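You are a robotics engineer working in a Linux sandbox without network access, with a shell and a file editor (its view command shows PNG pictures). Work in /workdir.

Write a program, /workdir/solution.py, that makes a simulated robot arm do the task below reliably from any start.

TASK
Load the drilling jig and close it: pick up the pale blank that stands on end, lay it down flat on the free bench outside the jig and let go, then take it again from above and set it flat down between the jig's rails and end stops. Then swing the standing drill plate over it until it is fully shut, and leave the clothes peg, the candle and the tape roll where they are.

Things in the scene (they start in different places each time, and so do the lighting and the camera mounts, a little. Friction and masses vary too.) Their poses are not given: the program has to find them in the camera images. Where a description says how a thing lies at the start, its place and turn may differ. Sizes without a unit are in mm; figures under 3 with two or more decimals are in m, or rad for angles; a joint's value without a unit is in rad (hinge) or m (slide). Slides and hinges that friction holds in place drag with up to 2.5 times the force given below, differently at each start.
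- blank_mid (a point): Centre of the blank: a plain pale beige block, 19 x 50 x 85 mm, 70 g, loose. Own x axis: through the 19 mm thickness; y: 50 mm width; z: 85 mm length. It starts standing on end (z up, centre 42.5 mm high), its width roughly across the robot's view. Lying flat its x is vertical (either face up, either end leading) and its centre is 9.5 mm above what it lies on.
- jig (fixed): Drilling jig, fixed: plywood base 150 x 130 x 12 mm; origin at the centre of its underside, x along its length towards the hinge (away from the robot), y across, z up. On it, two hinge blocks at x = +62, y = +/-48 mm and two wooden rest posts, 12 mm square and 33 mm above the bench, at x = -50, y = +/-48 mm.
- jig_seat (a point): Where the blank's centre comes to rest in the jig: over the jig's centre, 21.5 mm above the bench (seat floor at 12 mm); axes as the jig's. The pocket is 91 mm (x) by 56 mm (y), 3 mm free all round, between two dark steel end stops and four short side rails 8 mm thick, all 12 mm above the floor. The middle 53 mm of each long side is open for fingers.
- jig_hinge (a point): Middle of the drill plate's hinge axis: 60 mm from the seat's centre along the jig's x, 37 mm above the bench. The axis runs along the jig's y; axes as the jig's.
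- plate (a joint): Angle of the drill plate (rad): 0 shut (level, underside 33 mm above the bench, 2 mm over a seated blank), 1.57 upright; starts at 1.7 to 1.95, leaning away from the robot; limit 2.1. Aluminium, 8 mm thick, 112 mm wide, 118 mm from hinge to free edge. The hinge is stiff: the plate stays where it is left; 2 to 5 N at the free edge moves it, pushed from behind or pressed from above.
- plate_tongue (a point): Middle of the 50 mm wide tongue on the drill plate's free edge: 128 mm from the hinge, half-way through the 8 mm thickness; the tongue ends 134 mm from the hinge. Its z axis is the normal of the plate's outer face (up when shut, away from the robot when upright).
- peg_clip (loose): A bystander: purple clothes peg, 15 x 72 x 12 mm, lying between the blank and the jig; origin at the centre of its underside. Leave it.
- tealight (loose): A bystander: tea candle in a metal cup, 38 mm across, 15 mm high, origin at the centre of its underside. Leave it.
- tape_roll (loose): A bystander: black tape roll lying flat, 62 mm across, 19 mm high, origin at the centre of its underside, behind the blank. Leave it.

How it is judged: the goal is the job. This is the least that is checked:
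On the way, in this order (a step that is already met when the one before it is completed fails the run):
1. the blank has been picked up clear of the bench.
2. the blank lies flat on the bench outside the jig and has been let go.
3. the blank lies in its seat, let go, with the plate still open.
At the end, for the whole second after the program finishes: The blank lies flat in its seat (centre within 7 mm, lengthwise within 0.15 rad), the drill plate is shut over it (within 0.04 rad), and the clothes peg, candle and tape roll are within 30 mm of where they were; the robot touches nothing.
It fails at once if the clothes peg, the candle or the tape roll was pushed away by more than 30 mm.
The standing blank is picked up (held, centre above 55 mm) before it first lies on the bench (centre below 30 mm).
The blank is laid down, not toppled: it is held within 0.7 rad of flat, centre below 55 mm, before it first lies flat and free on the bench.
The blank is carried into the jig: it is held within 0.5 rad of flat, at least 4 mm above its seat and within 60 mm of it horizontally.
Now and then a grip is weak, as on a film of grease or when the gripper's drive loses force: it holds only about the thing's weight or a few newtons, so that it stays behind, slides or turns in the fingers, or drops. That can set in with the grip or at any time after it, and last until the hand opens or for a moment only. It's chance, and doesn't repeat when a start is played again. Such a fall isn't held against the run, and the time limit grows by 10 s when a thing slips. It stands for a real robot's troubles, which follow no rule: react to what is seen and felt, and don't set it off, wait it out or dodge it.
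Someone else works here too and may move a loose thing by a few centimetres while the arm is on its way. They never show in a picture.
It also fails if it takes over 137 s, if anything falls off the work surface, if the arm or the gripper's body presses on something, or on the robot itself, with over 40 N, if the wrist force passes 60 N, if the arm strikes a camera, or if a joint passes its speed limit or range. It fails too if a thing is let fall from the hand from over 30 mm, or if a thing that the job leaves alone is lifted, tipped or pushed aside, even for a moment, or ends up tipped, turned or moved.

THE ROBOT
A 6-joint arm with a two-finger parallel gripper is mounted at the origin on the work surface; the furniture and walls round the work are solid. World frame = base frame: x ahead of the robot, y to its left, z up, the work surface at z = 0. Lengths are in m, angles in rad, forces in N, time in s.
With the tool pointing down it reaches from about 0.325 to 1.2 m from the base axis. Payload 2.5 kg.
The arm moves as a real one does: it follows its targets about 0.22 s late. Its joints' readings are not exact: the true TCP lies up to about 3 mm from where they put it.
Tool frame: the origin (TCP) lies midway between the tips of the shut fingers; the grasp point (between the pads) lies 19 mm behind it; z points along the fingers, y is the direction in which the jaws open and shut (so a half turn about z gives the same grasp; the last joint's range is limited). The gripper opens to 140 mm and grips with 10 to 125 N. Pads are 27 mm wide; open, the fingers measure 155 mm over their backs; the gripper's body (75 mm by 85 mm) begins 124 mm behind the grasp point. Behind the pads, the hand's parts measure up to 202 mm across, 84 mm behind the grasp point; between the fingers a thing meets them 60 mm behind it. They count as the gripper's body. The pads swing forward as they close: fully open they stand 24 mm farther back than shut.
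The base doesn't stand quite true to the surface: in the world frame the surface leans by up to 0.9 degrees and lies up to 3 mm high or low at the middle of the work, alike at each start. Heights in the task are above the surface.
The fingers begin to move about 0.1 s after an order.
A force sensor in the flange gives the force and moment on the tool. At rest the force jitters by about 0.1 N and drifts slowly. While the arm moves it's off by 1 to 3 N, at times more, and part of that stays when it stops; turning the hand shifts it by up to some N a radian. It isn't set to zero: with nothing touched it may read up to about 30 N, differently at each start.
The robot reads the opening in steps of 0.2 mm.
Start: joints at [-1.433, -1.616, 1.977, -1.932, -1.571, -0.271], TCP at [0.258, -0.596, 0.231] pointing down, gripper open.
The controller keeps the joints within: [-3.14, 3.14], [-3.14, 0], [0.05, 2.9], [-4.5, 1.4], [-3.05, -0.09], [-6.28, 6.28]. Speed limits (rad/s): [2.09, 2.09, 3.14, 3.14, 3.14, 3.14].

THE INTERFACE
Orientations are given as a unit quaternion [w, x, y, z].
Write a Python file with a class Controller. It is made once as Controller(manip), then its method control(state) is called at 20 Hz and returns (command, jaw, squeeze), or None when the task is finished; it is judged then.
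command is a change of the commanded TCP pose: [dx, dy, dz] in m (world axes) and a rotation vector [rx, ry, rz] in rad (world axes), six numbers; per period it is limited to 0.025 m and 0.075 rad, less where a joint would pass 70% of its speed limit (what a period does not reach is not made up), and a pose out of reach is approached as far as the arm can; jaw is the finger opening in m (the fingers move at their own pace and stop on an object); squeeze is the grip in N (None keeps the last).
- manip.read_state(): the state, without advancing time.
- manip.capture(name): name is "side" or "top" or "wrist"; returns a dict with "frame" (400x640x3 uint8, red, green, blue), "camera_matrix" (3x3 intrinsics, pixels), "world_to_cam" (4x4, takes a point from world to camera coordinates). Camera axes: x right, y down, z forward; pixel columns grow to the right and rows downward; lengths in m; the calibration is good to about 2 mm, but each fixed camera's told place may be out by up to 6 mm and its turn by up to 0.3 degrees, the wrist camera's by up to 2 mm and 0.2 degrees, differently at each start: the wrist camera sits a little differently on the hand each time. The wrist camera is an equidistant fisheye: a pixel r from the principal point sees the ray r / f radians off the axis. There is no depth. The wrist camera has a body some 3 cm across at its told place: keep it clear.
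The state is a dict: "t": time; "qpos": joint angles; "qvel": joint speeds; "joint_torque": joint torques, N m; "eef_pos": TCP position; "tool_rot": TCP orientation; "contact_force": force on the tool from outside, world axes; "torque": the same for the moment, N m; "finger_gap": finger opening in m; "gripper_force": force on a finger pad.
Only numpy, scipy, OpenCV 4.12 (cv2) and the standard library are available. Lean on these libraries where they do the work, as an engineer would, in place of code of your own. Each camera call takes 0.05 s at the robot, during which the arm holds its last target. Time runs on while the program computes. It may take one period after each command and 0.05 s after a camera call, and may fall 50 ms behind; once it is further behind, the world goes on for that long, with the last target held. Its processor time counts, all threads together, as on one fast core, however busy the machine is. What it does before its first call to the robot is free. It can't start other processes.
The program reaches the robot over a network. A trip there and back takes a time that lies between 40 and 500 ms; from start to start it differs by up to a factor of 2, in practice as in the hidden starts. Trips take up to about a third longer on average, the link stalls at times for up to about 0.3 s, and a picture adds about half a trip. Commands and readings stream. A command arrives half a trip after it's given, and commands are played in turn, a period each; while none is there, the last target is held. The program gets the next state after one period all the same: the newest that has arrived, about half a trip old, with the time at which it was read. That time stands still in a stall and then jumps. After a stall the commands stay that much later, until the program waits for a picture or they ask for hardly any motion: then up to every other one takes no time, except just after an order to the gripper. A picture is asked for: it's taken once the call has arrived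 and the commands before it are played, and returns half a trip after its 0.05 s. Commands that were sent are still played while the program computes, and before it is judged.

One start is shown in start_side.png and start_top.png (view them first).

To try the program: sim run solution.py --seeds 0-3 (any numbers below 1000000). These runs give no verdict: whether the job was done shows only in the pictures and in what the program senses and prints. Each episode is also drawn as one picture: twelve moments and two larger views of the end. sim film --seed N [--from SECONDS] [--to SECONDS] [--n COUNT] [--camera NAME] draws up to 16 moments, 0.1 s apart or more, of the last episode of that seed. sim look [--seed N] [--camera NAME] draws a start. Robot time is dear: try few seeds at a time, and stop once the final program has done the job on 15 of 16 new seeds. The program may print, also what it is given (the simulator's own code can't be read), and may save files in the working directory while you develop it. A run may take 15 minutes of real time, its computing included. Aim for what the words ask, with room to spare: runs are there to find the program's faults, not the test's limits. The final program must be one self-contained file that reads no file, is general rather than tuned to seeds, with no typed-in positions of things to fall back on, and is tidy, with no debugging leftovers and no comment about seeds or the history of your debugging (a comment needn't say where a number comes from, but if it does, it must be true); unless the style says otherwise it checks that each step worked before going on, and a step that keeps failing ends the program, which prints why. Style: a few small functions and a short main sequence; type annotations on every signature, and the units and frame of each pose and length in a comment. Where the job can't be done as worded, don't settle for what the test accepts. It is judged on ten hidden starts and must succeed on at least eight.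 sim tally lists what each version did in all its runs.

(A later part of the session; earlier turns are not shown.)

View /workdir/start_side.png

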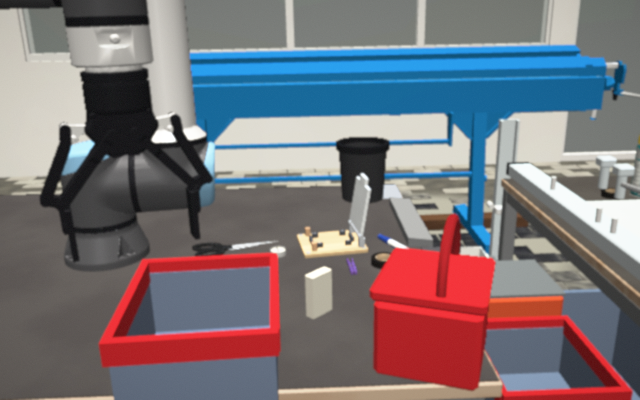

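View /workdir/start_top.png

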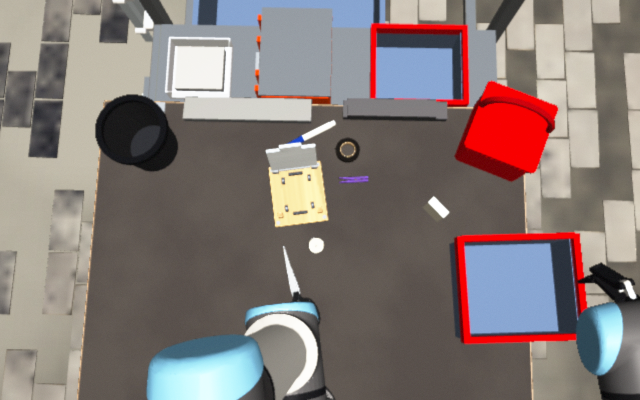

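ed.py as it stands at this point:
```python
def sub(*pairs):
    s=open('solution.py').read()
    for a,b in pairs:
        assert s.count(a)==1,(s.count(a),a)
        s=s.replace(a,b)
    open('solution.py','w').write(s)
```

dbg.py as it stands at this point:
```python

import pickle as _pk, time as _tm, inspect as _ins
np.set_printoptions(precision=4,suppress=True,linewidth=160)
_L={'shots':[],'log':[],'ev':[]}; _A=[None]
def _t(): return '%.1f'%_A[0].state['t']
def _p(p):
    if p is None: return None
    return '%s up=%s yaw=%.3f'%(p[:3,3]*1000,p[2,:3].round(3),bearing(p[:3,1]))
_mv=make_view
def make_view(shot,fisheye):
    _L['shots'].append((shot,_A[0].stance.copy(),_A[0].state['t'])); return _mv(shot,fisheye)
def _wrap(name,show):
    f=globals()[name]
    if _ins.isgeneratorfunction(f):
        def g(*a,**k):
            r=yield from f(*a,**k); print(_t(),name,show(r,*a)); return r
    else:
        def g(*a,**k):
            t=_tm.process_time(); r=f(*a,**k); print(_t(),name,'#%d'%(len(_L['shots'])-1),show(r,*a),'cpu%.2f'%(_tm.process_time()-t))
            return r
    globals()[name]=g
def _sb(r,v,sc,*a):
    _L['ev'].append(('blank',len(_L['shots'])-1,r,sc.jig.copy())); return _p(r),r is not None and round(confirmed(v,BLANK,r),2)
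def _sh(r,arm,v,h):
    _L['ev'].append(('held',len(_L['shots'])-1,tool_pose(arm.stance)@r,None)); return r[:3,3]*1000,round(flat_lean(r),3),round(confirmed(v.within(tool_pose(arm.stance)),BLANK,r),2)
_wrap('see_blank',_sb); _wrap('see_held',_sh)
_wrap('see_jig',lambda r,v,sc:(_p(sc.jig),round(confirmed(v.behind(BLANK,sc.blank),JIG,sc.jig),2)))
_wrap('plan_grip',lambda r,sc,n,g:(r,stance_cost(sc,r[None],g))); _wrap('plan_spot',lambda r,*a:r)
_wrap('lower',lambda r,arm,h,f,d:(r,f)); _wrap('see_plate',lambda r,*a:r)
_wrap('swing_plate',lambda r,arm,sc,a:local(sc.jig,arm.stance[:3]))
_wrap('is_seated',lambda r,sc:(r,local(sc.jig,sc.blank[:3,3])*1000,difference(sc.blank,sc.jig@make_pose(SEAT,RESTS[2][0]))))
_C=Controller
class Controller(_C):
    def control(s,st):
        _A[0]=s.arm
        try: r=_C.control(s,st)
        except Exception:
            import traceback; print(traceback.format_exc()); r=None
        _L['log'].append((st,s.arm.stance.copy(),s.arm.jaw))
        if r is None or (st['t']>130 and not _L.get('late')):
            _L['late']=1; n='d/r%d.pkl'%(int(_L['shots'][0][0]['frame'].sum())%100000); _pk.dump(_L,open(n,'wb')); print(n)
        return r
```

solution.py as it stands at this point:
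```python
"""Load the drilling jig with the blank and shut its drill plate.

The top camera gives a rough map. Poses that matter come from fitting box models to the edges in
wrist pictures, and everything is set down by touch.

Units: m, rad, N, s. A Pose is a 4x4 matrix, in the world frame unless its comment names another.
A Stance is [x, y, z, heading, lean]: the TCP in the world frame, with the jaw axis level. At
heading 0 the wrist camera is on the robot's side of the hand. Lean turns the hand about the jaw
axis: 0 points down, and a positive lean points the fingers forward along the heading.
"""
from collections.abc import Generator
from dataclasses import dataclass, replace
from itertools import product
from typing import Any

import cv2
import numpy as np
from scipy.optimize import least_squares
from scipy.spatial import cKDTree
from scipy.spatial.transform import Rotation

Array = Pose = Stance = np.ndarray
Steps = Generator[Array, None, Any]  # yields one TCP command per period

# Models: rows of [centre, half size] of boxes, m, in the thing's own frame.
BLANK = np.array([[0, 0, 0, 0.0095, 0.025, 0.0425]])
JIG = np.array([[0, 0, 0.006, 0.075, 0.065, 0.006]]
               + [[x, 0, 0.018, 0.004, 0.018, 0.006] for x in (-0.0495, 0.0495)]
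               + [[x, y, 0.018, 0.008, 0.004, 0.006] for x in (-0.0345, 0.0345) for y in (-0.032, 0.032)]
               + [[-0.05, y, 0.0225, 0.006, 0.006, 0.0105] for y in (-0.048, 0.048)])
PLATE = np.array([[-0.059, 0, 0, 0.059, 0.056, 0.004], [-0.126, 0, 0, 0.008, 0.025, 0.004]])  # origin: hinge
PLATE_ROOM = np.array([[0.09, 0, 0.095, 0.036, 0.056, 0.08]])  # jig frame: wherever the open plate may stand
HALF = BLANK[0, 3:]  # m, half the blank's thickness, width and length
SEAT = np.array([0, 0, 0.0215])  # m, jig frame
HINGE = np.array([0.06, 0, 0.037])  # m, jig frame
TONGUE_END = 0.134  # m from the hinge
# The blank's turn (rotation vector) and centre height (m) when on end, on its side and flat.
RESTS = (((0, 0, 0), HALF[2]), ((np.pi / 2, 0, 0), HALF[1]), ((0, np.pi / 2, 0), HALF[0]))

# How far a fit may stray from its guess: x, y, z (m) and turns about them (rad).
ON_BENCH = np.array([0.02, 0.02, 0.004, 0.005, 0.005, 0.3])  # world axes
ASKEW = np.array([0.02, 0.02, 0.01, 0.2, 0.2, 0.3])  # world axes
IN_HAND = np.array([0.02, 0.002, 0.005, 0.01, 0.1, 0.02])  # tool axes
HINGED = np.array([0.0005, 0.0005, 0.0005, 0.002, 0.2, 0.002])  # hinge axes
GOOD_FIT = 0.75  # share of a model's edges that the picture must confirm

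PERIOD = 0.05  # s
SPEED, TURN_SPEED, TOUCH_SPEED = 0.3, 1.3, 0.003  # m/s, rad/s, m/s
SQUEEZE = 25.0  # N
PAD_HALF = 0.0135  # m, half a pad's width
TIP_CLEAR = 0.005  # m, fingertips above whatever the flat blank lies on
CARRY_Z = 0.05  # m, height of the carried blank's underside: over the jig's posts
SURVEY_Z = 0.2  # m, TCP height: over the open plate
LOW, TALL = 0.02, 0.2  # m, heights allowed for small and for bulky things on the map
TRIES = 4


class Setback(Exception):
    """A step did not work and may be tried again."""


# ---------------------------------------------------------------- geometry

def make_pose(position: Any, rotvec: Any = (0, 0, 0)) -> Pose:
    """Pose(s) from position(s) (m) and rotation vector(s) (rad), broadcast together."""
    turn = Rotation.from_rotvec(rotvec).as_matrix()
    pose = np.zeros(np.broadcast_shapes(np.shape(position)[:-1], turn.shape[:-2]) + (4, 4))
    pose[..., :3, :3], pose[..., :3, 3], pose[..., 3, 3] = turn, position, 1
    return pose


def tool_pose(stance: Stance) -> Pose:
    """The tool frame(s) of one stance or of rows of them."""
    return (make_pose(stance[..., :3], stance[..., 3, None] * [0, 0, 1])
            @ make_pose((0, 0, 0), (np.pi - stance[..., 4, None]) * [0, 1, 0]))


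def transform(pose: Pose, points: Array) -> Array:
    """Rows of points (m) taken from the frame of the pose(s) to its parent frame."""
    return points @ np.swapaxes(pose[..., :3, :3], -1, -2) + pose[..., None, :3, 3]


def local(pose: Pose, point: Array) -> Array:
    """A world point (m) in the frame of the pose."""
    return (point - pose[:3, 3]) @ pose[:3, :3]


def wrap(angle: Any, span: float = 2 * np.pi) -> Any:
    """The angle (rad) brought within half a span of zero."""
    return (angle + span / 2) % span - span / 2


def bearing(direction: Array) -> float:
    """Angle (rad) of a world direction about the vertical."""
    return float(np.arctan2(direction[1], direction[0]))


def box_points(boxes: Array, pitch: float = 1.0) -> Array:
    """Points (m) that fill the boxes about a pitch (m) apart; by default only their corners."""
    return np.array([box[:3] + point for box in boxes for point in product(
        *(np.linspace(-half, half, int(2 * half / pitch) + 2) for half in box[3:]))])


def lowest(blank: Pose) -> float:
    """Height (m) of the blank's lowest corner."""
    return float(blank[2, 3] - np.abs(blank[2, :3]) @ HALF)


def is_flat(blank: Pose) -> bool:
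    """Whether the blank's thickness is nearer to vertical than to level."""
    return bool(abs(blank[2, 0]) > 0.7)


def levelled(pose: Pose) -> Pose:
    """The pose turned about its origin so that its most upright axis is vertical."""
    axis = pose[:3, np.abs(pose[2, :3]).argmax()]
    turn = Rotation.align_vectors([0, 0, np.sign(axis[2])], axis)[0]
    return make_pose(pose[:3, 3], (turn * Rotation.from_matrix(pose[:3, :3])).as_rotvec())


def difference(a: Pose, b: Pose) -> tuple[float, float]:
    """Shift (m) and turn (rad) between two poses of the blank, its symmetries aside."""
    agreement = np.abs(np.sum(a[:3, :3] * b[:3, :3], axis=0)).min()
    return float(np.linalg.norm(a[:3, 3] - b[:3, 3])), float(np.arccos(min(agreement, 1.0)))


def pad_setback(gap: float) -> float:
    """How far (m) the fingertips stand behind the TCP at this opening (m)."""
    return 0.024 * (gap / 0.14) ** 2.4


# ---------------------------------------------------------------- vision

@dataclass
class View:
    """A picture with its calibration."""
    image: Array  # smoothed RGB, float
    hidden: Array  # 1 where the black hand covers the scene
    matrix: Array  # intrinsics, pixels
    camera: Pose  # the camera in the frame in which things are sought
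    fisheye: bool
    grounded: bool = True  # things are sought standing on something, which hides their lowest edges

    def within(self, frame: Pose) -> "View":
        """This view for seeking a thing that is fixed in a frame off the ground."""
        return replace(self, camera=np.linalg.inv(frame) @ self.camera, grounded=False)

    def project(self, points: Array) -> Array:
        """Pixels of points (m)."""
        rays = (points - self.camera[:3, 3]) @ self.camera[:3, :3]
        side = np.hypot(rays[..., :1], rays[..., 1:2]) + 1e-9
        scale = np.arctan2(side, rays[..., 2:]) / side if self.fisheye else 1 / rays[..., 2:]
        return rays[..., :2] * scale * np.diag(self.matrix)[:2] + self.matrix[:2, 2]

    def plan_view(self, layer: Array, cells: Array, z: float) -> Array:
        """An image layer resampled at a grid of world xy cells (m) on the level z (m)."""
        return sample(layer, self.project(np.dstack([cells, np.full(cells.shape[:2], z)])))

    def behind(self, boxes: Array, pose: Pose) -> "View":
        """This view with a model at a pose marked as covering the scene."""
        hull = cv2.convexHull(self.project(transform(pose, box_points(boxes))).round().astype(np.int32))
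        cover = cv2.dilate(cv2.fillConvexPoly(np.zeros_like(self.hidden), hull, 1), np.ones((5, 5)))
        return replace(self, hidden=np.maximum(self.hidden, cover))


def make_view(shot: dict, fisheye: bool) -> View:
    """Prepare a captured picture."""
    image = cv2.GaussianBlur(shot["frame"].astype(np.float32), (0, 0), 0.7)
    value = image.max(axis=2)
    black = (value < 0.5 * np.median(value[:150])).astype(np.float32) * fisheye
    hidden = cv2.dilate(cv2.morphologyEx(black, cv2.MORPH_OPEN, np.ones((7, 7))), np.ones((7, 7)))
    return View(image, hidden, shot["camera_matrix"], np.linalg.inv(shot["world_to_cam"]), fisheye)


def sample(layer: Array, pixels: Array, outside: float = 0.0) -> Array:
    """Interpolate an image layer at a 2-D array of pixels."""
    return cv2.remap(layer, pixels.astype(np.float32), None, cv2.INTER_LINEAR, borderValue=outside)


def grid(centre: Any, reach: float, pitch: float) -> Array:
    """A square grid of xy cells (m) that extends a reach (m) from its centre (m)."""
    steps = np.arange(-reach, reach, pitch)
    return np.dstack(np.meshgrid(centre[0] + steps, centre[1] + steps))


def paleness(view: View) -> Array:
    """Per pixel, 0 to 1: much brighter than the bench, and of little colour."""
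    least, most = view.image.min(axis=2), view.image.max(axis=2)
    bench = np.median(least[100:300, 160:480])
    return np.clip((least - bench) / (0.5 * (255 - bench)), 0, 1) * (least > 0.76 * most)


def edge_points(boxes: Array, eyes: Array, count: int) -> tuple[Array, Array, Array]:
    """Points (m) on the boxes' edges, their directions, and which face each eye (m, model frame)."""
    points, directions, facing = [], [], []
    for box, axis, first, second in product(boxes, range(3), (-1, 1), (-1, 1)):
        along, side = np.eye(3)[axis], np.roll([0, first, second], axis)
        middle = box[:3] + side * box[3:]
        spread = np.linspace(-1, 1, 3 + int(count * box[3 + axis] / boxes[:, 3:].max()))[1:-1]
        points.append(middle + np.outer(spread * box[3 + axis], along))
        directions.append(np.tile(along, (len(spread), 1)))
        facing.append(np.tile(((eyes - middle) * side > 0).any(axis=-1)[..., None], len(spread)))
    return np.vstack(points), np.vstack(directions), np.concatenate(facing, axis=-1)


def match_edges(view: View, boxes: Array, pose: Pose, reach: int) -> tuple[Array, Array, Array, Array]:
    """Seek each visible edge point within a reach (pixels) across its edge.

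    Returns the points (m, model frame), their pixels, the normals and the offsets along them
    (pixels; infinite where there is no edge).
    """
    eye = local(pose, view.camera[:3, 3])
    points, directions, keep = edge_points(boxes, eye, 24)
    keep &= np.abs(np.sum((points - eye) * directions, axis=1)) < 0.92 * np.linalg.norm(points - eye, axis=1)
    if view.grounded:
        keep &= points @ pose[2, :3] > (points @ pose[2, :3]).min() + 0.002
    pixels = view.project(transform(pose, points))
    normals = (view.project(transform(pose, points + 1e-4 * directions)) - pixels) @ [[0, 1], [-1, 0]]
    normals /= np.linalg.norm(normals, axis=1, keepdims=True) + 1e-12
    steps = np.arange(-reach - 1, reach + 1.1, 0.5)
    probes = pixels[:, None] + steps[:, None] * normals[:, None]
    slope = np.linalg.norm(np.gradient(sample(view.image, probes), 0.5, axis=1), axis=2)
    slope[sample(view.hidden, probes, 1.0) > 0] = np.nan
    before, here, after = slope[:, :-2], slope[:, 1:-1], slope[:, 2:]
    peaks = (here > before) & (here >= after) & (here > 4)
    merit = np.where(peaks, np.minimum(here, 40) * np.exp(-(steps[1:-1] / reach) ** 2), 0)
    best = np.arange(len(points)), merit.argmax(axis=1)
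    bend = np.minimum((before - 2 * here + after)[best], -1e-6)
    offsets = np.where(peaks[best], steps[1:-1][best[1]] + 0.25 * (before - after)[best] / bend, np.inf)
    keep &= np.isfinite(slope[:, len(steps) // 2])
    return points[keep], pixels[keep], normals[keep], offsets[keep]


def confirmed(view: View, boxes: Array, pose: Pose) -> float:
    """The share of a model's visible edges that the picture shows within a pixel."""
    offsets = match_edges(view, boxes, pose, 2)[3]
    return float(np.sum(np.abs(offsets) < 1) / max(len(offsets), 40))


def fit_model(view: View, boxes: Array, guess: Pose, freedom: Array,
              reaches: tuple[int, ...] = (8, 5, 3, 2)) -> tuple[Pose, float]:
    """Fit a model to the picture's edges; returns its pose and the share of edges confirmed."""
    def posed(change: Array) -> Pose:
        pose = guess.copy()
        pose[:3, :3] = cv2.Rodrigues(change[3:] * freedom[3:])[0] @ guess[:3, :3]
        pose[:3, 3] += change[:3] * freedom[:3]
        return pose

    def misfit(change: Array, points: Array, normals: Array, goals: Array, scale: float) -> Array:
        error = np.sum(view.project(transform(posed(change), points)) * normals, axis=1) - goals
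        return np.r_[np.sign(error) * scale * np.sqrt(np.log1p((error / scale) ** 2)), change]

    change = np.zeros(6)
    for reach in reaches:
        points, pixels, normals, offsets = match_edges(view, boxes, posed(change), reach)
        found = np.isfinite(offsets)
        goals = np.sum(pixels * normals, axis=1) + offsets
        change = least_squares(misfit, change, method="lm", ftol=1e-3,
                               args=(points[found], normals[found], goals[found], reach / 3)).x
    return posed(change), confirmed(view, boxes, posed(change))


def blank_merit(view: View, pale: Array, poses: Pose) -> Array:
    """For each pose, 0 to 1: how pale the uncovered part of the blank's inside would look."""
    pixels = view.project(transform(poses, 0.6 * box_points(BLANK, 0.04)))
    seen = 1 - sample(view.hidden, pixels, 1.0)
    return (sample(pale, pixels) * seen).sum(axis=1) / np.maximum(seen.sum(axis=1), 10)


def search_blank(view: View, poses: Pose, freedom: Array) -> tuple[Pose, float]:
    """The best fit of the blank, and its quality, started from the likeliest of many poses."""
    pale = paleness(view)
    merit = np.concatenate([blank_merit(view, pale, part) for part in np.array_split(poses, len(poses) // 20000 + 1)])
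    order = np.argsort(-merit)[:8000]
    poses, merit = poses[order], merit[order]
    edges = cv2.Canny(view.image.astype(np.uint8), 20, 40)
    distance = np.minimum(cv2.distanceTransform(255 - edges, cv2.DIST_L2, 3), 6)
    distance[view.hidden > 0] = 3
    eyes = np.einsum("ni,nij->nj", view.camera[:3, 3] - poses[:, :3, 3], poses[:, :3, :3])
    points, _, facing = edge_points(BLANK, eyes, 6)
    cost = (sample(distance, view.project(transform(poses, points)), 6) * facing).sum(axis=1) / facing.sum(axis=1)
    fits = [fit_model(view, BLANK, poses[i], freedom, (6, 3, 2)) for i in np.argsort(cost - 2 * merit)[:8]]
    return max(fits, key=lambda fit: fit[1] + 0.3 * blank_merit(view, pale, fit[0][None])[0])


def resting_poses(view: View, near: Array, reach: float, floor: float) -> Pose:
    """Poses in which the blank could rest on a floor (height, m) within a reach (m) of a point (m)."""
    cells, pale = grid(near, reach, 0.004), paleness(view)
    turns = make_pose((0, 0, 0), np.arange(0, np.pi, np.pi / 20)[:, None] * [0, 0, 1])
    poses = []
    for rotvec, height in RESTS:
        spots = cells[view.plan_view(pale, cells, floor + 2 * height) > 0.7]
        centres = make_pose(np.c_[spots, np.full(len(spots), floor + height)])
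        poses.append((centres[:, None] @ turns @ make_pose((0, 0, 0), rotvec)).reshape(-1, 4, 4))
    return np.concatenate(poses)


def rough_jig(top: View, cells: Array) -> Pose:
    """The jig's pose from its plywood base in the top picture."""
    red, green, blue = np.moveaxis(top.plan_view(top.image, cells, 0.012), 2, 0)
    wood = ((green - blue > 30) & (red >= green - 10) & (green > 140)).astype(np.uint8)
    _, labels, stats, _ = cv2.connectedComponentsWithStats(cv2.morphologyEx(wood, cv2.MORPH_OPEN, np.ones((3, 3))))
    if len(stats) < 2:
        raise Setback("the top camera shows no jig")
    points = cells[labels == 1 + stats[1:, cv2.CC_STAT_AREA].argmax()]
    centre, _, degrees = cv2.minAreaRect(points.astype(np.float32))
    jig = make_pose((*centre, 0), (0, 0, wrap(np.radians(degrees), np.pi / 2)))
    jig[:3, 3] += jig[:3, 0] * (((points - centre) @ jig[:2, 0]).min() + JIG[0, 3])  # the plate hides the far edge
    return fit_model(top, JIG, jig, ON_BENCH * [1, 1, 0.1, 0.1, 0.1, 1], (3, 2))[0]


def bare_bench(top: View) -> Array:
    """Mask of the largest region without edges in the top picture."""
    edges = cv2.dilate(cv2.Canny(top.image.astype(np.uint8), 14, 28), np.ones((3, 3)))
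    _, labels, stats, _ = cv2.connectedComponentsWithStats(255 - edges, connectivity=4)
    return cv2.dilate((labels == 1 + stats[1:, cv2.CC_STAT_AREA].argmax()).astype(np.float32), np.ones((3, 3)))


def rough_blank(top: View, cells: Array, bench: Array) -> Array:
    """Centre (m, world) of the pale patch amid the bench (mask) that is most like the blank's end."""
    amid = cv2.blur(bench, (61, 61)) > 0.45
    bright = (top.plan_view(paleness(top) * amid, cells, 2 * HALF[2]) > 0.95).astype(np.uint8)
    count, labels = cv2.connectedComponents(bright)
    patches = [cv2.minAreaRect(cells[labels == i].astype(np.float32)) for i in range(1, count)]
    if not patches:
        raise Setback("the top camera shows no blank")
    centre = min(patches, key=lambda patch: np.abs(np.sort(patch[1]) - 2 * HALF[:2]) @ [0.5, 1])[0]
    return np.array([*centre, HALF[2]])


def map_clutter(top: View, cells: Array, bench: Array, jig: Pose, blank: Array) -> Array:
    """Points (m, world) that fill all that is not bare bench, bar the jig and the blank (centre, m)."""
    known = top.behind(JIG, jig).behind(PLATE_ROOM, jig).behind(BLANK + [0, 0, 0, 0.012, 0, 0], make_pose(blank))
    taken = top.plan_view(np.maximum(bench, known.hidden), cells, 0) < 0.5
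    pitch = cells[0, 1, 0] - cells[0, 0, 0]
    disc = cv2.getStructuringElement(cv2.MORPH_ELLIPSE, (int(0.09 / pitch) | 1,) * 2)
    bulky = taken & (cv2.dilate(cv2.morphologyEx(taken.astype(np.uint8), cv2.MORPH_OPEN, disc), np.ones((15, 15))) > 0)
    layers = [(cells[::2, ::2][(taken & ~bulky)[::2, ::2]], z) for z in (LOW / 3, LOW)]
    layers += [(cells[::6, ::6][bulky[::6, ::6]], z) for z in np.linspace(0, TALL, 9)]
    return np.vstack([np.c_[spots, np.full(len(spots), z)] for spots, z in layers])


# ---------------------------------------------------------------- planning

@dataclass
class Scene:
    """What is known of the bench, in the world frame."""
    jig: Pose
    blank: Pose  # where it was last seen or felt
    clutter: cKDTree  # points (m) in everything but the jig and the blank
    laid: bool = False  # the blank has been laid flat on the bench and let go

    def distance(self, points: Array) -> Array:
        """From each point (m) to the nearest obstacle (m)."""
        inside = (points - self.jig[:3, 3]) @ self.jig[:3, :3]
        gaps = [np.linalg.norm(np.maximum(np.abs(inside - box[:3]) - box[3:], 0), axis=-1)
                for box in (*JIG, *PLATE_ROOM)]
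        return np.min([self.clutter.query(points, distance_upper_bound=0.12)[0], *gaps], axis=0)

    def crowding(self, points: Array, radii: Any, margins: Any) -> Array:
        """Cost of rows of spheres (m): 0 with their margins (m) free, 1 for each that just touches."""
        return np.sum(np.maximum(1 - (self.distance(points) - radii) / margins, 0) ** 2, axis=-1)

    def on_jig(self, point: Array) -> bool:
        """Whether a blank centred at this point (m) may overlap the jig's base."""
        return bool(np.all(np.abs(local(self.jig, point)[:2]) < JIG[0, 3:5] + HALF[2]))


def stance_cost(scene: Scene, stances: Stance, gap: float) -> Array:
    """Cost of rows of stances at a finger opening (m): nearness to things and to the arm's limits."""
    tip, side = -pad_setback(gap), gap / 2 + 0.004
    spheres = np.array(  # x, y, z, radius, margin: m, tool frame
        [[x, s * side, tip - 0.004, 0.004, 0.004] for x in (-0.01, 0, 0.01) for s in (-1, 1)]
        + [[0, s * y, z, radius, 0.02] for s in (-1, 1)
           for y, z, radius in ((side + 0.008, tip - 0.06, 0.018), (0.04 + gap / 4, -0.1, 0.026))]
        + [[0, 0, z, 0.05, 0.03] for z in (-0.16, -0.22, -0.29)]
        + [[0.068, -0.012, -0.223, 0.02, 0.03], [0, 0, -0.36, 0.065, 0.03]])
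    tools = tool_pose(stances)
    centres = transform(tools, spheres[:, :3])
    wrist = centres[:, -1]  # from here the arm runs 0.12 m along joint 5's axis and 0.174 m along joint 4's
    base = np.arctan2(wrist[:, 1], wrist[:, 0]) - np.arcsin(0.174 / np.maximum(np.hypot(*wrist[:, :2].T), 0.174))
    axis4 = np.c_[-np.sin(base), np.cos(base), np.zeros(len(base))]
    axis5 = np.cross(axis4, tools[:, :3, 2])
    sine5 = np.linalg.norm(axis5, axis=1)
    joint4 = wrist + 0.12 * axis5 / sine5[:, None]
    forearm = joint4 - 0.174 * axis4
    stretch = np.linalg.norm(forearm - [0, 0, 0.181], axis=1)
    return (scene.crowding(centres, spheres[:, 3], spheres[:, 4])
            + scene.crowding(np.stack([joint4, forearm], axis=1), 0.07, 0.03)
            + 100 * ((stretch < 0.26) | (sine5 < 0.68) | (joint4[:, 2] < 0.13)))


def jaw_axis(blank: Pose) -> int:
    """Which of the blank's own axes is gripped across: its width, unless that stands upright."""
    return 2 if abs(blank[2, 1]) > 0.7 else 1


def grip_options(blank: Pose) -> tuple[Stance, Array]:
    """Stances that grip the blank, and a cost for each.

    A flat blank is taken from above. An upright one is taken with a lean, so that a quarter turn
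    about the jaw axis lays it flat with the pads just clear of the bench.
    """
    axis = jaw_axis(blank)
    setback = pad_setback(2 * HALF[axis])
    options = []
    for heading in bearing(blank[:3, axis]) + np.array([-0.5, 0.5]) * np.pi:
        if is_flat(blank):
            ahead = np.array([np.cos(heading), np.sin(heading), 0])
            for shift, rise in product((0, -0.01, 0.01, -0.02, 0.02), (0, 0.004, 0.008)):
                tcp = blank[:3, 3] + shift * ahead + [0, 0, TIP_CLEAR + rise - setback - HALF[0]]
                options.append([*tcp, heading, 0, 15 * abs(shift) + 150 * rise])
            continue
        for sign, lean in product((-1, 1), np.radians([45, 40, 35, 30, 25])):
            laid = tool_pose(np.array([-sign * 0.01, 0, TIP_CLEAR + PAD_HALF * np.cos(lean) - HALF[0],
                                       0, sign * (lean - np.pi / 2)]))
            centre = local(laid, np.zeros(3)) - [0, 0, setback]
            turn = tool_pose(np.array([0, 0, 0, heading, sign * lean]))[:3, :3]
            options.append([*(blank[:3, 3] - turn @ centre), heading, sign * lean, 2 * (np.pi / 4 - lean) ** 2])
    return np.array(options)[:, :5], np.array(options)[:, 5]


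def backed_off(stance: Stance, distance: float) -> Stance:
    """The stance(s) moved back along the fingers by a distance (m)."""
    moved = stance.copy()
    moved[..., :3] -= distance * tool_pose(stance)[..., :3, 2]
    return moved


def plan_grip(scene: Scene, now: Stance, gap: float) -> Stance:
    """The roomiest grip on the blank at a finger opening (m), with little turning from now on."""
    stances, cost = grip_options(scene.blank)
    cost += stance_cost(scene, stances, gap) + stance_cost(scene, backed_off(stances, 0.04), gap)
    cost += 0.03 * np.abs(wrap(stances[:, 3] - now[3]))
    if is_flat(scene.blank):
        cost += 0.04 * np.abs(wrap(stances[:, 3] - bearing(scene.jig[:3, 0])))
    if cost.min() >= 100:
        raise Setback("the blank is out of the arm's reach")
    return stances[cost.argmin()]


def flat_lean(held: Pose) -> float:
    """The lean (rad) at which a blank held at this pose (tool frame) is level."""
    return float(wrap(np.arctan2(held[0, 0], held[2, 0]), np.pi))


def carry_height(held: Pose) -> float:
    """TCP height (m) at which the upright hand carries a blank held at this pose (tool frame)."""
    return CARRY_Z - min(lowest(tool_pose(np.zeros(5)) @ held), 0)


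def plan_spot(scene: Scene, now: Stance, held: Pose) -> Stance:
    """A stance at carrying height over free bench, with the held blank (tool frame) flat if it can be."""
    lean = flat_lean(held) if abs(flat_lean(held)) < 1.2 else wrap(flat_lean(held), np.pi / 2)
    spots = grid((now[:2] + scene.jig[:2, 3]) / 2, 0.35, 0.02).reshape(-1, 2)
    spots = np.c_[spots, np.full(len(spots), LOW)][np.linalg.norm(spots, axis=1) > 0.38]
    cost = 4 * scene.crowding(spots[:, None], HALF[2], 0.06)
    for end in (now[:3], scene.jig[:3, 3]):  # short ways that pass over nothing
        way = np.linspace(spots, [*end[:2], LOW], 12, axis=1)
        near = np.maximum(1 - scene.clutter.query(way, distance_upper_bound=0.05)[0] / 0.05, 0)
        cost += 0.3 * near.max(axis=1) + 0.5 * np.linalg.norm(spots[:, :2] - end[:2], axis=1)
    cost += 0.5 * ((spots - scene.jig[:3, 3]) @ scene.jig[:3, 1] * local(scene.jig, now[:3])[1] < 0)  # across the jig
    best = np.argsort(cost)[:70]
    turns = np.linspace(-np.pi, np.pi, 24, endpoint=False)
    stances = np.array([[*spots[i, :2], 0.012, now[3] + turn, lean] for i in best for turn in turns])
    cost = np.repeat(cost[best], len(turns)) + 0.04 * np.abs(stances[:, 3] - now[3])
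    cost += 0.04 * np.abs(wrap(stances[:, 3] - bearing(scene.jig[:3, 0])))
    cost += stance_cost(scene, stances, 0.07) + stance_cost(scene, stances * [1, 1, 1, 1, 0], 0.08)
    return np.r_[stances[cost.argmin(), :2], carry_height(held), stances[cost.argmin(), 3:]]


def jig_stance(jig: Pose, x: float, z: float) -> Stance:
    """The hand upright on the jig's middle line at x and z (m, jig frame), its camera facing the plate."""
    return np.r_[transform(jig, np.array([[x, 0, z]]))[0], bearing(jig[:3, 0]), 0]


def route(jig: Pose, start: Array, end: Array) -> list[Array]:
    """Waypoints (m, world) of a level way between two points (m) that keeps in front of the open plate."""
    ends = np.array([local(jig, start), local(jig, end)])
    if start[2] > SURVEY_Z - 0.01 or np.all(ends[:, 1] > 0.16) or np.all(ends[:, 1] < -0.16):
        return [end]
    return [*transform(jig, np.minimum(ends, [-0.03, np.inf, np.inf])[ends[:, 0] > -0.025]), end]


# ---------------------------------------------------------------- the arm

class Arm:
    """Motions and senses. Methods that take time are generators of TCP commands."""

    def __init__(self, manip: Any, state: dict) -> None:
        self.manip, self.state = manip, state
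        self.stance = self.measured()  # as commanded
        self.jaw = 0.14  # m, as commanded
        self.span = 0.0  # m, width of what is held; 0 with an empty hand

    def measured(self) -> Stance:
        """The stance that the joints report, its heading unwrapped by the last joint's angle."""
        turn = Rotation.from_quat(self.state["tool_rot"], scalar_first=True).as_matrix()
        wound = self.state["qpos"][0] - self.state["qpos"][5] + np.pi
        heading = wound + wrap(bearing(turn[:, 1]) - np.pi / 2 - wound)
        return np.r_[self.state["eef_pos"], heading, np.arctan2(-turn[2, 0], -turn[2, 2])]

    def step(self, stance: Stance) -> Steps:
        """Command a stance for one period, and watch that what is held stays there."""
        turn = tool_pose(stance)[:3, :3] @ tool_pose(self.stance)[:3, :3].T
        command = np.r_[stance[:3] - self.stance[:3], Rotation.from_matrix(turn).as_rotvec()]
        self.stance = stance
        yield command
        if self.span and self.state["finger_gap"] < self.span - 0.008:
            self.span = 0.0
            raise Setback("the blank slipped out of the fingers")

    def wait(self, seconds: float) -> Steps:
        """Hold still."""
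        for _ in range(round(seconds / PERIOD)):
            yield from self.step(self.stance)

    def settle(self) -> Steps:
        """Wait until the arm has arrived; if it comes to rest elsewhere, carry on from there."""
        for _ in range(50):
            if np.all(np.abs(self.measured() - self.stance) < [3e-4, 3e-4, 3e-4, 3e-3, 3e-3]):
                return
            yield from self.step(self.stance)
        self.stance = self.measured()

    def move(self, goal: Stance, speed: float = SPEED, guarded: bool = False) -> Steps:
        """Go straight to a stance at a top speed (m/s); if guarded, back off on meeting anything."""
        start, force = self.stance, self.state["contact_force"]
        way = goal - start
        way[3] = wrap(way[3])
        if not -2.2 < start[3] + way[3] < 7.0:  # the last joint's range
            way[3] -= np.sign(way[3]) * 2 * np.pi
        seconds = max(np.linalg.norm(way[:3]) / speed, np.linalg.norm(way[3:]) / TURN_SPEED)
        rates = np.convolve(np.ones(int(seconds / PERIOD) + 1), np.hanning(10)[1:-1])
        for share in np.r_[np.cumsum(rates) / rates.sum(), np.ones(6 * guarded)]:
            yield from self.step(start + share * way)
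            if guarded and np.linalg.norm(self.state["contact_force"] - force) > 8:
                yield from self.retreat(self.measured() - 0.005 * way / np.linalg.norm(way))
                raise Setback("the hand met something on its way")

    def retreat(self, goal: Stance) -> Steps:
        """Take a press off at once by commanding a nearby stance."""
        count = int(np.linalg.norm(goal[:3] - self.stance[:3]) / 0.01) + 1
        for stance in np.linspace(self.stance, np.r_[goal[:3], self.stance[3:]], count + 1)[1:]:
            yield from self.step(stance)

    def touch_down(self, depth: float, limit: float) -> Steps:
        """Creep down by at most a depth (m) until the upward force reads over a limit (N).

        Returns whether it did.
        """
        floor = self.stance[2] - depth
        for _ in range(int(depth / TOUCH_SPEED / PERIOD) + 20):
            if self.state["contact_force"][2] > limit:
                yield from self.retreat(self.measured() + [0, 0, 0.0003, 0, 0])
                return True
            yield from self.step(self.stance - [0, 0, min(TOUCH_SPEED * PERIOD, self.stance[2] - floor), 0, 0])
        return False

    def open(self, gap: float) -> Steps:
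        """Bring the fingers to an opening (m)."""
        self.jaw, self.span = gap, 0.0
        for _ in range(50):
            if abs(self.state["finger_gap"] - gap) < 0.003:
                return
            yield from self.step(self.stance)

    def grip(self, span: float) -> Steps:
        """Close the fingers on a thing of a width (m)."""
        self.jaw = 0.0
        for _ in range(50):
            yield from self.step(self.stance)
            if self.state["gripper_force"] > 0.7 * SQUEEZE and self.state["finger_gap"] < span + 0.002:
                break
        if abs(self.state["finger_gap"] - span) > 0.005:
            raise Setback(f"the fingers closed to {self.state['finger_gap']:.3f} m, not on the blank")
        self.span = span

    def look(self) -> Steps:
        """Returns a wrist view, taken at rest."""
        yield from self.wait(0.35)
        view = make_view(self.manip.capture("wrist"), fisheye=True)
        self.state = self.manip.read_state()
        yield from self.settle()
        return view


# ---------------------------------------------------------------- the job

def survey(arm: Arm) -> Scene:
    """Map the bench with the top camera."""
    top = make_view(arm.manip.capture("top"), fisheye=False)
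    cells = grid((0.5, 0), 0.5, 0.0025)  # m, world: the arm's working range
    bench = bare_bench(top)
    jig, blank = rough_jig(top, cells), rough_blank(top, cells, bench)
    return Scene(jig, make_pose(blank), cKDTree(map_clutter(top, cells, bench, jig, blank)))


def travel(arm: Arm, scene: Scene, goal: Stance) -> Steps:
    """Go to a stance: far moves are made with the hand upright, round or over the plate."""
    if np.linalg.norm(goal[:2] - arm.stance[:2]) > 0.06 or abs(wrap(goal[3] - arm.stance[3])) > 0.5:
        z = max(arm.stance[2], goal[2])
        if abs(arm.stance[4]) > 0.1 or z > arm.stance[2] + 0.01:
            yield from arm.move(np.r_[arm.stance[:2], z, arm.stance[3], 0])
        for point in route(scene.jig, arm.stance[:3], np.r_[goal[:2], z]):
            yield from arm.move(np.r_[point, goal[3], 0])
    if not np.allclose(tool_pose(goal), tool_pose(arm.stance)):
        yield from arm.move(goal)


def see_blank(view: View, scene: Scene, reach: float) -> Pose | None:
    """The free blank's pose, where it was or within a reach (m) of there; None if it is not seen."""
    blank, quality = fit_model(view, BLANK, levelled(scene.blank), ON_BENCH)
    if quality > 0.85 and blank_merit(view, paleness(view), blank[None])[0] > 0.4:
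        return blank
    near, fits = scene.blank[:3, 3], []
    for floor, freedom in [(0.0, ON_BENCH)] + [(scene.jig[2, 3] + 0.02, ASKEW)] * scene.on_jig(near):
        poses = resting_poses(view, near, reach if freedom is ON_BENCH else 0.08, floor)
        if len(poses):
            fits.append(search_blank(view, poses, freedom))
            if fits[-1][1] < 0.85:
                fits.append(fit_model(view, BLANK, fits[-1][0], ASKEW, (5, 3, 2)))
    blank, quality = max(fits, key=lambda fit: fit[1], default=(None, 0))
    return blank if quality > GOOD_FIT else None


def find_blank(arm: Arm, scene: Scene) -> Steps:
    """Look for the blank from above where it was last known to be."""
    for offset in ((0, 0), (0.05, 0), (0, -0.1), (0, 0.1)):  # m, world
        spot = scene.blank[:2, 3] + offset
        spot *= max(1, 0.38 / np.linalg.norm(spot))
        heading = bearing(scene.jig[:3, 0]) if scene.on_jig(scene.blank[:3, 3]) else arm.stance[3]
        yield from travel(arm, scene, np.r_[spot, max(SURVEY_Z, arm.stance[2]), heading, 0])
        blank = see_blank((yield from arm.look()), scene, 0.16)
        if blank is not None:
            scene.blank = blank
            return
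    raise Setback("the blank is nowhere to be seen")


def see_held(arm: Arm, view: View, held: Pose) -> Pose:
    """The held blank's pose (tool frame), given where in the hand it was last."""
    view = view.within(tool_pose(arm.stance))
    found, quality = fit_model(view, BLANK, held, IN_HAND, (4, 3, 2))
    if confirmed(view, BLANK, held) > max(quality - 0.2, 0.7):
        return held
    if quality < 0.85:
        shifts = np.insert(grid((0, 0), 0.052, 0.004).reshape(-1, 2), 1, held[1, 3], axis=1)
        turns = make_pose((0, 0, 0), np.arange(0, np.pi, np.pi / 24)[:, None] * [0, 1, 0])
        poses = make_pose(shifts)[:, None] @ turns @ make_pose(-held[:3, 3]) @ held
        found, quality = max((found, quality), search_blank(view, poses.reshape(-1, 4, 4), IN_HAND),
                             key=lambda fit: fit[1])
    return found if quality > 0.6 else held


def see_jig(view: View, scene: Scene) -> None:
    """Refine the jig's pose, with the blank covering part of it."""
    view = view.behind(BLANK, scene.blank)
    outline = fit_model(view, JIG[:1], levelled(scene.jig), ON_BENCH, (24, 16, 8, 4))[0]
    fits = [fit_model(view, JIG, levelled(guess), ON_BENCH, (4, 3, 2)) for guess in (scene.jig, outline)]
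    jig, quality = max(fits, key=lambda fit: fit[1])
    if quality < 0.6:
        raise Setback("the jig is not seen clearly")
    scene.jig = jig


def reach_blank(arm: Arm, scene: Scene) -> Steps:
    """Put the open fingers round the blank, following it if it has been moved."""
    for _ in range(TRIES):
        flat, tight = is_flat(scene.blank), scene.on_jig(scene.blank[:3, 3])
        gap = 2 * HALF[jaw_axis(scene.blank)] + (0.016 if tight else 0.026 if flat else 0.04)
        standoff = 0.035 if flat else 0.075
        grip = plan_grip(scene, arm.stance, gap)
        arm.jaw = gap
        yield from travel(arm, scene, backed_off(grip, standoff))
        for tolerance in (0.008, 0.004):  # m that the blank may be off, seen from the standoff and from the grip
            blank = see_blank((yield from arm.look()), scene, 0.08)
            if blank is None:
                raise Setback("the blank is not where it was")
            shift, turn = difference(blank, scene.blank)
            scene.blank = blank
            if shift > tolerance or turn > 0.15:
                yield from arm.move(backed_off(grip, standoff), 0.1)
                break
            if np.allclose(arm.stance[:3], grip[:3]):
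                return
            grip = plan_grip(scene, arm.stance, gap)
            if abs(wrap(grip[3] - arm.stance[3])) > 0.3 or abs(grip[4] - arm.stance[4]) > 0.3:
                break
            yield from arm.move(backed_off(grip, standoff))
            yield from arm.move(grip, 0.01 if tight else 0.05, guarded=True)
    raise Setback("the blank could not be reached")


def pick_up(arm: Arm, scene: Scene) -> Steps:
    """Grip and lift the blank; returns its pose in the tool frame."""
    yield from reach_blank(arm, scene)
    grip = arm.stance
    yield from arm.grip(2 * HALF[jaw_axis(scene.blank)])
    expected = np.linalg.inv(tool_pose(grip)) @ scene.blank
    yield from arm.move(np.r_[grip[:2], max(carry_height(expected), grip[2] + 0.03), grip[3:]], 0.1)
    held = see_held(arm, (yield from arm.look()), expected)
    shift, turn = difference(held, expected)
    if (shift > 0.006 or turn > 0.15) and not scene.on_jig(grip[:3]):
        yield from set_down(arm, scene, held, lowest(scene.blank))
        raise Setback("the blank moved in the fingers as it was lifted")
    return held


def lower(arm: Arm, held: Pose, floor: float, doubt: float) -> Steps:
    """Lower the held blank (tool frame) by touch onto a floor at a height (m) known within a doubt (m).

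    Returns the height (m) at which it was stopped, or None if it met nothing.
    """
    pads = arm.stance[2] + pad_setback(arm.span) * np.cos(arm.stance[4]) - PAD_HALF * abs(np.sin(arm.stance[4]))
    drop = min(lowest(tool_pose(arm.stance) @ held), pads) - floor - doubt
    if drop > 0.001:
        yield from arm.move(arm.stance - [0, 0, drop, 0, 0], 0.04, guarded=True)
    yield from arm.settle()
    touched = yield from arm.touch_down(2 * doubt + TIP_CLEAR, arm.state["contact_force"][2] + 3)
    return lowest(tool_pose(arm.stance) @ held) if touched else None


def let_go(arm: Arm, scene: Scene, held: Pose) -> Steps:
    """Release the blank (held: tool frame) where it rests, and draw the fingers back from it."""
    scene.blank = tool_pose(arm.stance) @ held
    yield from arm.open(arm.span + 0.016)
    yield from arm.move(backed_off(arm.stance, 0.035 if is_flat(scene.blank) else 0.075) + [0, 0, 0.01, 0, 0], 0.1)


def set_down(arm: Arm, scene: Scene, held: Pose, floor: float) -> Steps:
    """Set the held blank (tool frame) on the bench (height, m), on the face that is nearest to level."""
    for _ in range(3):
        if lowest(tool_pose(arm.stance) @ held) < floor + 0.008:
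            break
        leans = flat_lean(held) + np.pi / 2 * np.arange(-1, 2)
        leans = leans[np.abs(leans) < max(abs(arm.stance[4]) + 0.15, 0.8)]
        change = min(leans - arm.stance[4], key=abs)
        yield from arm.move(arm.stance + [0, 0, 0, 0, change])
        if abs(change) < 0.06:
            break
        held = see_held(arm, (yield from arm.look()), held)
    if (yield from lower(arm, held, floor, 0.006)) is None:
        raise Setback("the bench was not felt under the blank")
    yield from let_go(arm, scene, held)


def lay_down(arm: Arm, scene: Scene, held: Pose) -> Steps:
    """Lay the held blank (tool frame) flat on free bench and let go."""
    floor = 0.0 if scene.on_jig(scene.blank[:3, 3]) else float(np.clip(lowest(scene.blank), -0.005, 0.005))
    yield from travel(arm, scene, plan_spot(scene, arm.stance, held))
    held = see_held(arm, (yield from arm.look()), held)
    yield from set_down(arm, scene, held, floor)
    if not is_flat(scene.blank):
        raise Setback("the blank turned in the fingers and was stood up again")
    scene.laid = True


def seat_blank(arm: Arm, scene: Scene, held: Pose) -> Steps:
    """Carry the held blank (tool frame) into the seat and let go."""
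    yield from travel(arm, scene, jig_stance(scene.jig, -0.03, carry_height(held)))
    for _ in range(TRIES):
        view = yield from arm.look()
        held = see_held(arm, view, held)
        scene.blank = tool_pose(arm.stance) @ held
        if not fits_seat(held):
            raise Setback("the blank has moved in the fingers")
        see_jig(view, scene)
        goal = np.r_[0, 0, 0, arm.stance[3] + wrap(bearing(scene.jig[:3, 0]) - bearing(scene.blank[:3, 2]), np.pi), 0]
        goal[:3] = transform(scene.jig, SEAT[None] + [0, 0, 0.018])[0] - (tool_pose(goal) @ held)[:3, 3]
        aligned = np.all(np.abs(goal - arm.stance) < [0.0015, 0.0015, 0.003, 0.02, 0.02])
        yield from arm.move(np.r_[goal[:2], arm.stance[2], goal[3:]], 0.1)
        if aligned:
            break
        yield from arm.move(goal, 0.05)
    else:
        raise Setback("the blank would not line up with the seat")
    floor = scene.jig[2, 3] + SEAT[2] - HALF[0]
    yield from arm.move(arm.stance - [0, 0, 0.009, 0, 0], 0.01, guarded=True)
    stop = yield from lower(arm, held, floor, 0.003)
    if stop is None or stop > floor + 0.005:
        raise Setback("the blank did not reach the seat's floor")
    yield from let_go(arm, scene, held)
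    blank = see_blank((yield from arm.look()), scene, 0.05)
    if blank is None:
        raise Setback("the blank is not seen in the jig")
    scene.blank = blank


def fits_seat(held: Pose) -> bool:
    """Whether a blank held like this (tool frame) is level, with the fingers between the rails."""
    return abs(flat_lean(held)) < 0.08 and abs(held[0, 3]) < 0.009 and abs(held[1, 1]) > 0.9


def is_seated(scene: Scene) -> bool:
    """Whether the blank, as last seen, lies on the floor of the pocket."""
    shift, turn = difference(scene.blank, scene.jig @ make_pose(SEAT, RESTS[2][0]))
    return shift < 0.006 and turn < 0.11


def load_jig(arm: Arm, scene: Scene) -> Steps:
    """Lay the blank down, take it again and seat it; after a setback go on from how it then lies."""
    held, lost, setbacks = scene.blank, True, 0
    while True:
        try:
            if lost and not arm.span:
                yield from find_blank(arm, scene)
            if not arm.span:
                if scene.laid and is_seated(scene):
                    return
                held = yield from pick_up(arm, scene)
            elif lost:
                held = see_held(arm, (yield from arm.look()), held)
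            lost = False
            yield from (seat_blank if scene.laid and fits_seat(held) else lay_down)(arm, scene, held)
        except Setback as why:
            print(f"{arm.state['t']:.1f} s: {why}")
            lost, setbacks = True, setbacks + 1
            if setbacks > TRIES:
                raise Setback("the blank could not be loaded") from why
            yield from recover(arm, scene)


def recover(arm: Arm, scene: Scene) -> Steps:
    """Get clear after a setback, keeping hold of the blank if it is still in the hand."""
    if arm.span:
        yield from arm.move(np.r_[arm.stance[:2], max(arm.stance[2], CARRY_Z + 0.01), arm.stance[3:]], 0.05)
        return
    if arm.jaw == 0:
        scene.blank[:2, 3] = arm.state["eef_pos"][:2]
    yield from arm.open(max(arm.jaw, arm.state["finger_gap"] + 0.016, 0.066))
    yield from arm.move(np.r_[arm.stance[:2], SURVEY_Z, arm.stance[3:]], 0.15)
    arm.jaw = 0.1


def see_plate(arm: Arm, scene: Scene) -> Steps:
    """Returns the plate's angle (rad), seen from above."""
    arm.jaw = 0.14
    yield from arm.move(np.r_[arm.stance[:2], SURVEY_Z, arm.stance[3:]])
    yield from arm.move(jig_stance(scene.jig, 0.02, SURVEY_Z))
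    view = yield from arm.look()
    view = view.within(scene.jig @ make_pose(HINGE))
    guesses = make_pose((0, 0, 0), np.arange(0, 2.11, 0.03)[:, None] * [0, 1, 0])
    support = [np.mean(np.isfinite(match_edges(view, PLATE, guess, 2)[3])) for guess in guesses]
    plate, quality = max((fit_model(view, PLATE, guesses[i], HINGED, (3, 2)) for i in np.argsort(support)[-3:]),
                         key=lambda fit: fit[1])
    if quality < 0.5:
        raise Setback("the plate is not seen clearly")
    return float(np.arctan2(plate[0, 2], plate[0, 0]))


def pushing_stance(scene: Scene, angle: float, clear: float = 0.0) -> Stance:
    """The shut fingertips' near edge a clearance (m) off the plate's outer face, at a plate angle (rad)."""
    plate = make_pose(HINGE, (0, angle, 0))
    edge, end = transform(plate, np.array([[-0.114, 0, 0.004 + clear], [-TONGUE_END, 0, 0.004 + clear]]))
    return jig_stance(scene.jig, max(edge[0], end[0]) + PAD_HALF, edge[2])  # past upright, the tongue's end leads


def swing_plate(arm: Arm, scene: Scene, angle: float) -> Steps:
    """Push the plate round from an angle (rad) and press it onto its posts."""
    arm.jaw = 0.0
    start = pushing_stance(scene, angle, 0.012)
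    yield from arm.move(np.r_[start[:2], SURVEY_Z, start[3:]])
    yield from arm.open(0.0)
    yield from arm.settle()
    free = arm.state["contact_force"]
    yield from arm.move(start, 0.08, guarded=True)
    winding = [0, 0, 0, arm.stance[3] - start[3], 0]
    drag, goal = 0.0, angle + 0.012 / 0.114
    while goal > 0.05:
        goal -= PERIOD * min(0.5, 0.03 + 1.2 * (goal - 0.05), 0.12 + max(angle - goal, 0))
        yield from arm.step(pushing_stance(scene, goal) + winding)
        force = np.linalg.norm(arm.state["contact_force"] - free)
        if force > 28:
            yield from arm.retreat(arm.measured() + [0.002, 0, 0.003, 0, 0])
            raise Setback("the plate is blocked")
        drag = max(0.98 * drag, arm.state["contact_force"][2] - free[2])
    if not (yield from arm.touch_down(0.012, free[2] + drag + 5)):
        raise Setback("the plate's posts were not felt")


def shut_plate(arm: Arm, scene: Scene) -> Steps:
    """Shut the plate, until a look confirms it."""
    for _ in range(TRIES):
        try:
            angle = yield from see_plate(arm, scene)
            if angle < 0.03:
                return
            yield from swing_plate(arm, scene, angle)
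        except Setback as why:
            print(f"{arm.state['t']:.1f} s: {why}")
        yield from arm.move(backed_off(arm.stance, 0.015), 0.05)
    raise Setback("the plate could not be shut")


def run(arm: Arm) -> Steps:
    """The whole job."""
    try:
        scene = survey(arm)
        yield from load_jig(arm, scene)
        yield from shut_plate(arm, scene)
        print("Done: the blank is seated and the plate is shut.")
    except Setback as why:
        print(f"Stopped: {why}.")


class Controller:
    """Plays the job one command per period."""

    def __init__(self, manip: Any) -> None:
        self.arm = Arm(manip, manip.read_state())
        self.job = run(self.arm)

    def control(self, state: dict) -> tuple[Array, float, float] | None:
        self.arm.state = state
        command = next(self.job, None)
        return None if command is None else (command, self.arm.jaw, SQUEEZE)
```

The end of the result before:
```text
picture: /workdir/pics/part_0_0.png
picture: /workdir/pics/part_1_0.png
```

```bash
cd /workdir; python3 - <<'E'
from ed import sub
sub(('''        Returns whether it did.
        """
        floor = self.stance[2] - depth
        for _ in range(int(depth / TOUCH_SPEED / PERIOD) + 20):
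            if self.state["contact_force"][2] > limit:
                yield from self.retreat(self.measured() + [0, 0, 0.0003, 0, 0])
                return True
            yield from self.step(self.stance - [0, 0, min(TOUCH_SPEED * PERIOD, self.stance[2] - floor), 0, 0])
        return False
''','''        Returns whether it did. The command stays within a lead (m) of the last reported height,
        which bounds the press however slow the link is.
        """
        floor = self.stance[2] - depth
        for _ in range(400):
            z = self.state["eef_pos"][2]
            if self.state["contact_force"][2] > limit:
                yield from self.retreat(self.measured() + [0, 0, 0.0002, 0, 0])
                return True
            if z < floor:
                break
            drop = np.clip(self.stance[2] - (z - lead), 0, TOUCH_SPEED * PERIOD)
            yield from self.step(self.stance - [0, 0, drop, 0, 0])
        return False
'''),
("def touch_down(self, depth: float, limit: float)","def touch_down(self, depth: float, limit: float, lead: float)"),
('arm.state["contact_force"][2] + 3)','arm.state["contact_force"][2] + 3, 0.0014)'),
("free[2] + drag + 5))","free[2] + drag + 5, 0.0008))"),
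("0.3, 1.3, 0.003 ","0.3, 1.3, 0.004 "),
)
s=open('dbg.py').read()
s=s.replace("_A[0].state['t'])); return _mv","_A[0].state['t'])); _pk.dump(_L['shots'][-1],open('d/s%d_%02d.pkl'%(int(_L['shots'][0][0]['frame'].sum())%100000,len(_L['shots'])-1),'wb')); return _mv")
open('dbg.py','w').write(s)
E
cat solution.py dbg.py | sed 's/if angle < 0.03:/if _ > 0:/' > dev.py; sim run dev.py --seeds 0,1
```

```text
seed 0: ran (66.03 s, 0.73 s of it while the program computed)
  peaks (forces smoothed over 0.04 s; joint_speed as a share of its limit): {'wrist_N': 23.65, 'joint_speed': 0.45}
  printed:
    3.5 see_blank #1 ('[502.3076 -64.7593  47.6008] up=[-0.  0.  1.] yaw=2.015', 1.0) cpu0.04
    3.5 plan_grip #1 (array([ 0.5064, -0.0628,  0.036 ,  0.444 , -0.6981]), array([0.])) cpu0.00
    6.8 see_blank #2 ('[503.0506 -62.8207  43.024 ] up=[-0.003 -0.006  1.   ] yaw=2.019', 0.98) cpu0.06
    6.8 plan_grip #2 (array([ 0.5071, -0.0609,  0.0315,  0.4479, -0.6981]), array([0.0035])) cpu0.00
    10.2 see_blank #3 ('[501.8219 -62.9596  41.0535] up=[-0.004 -0.003  1.   ] yaw=2.015', 1.0) cpu0.05
    12.5 see_held #4 (array([10.1328,  0.8427, -3.7696]), 0.868, 1.0) cpu0.01
    12.5 plan_spot #4 [ 0.4785 -0.1376  0.0849  1.7569  0.8683] cpu0.12
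    16.7 see_held #5 (array([10.1805,  1.339 , -2.4107]), 0.862, 0.99) cpu0.01
    22.3 lower (-0.0010985169359348148, -0.0015585047847419126)
    23.6 is_seated #5 (False, array([  -9.8395, -319.6982,    8.4624]), (0.32011514131810065, 1.194613164802736)) cpu0.00
    23.6 plan_grip #5 (array([ 0.4788, -0.1461,  0.0019, -4.5296,  0.    ]), array([0.])) cpu0.00
    25.6 see_blank #6 ('[ 479.0546 -147.5701    9.7898] up=[ 1.    -0.     0.001] yaw=-2.963', 1.0) cpu0.04
    25.6 plan_grip #6 (array([ 0.4791, -0.1476,  0.0033, -4.5336,  0.    ]), array([0.])) cpu0.00
    28.1 see_blank #7 ('[ 478.6787 -146.9934    7.9175] up=[ 1.    -0.001  0.001] yaw=-2.966', 1.0) cpu0.05
    30.4 see_held #8 (array([-0.8183,  1.0517, -3.0517]), -0.004, 1.0) cpu0.02
    34.7 see_held #9 (array([ 11.6288,  -1.9844, -26.3199]), -0.064, 0.75) cpu0.26
    34.7 s: the blank has moved in the fingers
    36.0 see_held #10 (array([-0.8183,  1.0517, -3.0517]), -0.004, 0.94) cpu0.02
    37.2 see_held #11 (array([-0.8183,  1.0517, -3.0517]), -0.004, 0.92) cpu0.02
    37.2 see_jig #11 ('[545.7907 165.9281  -4.5373] up=[0.002 0.    1.   ] yaw=1.376', 0.95) cpu0.10
    39.6 see_held #12 (array([-0.8183,  1.0517, -3.0517]), -0.004, 0.94) cpu0.01
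    39.6 see_jig #12 ('[545.8587 165.9236  -5.258 ] up=[-0.  0.  1.] yaw=1.375', 0.9) cpu0.09
    43.4 lower (0.009535343858434945, np.float64(0.006742035673153625))
    45.4 see_blank #13 ('[546.0435 165.8609  20.4414] up=[1. 0. 0.] yaw=1.367', 0.94) cpu0.05
    45.4 is_seated #13 (True, array([ 0.1808, -0.0196, 25.6995]), (0.004203409532152769, 0.007638363938598642)) cpu0.00
    47.5 see_plate 1.9019320178774455
    61.6 swing_plate [-0.0399  0.      0.0433]
    64.5 see_plate -0.009753108317263538
    Done: the blank is seated and the plate is shut.
    d/r71400.pkl
seed 1: ran (66.98 s, 1.02 s of it while the program computed)
  peaks (forces smoothed over 0.04 s; joint_speed as a share of its limit): {'wrist_N': 15.23, 'joint_speed': 0.61}
  printed:
    3.1 see_blank #1 ('[ 497.2485 -212.6948   47.8948] up=[ 0. -0.  1.] yaw=-2.075', 0.98) cpu0.25
    3.1 plan_grip #1 (array([ 0.5012, -0.2149,  0.0363, -0.5043, -0.6981]), array([0.])) cpu0.00
    7.4 see_blank #2 ('[ 496.4916 -213.4439   43.1972] up=[ 0.002 -0.001  1.   ] yaw=-2.065', 1.0) cpu0.04
    7.4 plan_grip #2 (array([ 0.5005, -0.2156,  0.0316, -0.4939, -0.6981]), array([0.0086])) cpu0.00
    10.8 see_blank #3 ('[ 495.8086 -213.1275   42.0801] up=[ 0.002 -0.003  1.   ] yaw=-2.077', 1.0) cpu0.04
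    13.1 see_held #4 (array([10.2204, -1.2505, -4.0664]), 0.864, 1.0) cpu0.01
    13.1 plan_spot #4 [ 0.6061 -0.2712  0.0845 -0.2321  0.8642] cpu0.11
    16.7 see_held #5 (array([10.5819, -1.0703, -2.3153]), 0.865, 0.97) cpu0.02
    22.1 lower (0.0004038293442848468, -0.000501175371446054)
    23.4 is_seated #5 (False, array([ -84.0633, -476.8714,   10.0876]), (0.48435854505721343, 0.458458807041991)) cpu0.00
    23.4 plan_grip #5 (array([ 0.5976, -0.2703,  0.0035, -0.2306,  0.    ]), array([0.])) cpu0.00
    25.4 see_blank #6 ('[ 596.4469 -271.0104   11.7935] up=[-1.     0.    -0.001] yaw=-1.802', 1.0) cpu0.04
    25.4 plan_grip #6 (array([ 0.5964, -0.271 ,  0.0053, -0.2311,  0.    ]), array([0.])) cpu0.00
    28.0 see_blank #7 ('[ 596.9272 -271.2141   10.1789] up=[-1.    -0.    -0.001] yaw=-1.801', 1.0) cpu0.05
    30.1 see_held #8 (array([-1.0946, -0.8137, -2.4555]), -0.025, 0.91) cpu0.28
    33.2 see_held #9 (array([-0.8026, -1.8893, -3.5408]), -0.023, 0.88) cpu0.02
    33.2 see_jig #9 ('[576.6159 205.1956  -5.4108] up=[-0.001 -0.001  1.   ] yaw=1.795', 0.79) cpu0.10
    35.8 see_held #10 (array([-0.8633, -0.8543, -3.5376]), -0.02, 0.91) cpu0.02
    35.8 see_jig #10 ('[576.4603 205.1845  -4.4166] up=[ 0.004 -0.001  1.   ] yaw=1.793', 0.75) cpu0.09
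    40.0 lower (0.00888854069582096, np.float64(0.007583373662331869))
    42.1 see_blank #11 ('[576.5168 205.1799  19.9679] up=[ 1.  0. -0.] yaw=-1.349', 0.93) cpu0.05
    42.1 is_seated #11 (True, array([ 0.1474, -0.033 , 24.3841]), (0.0028880966897482777, 0.004317964391505641)) cpu0.00
    44.3 see_plate 1.7789033964904641
    62.5 swing_plate [-0.0396 -0.0004  0.0429]
    65.4 see_plate 1.3077344616755082
    Done: the blank is seated and the plate is shut.
    d/r83906.pkl
seed 0 drawn, picture: /workdir/pics/film_5_0.png
seed 1 drawn, picture: /workdir/pics/film_5_1.png
2 run
```

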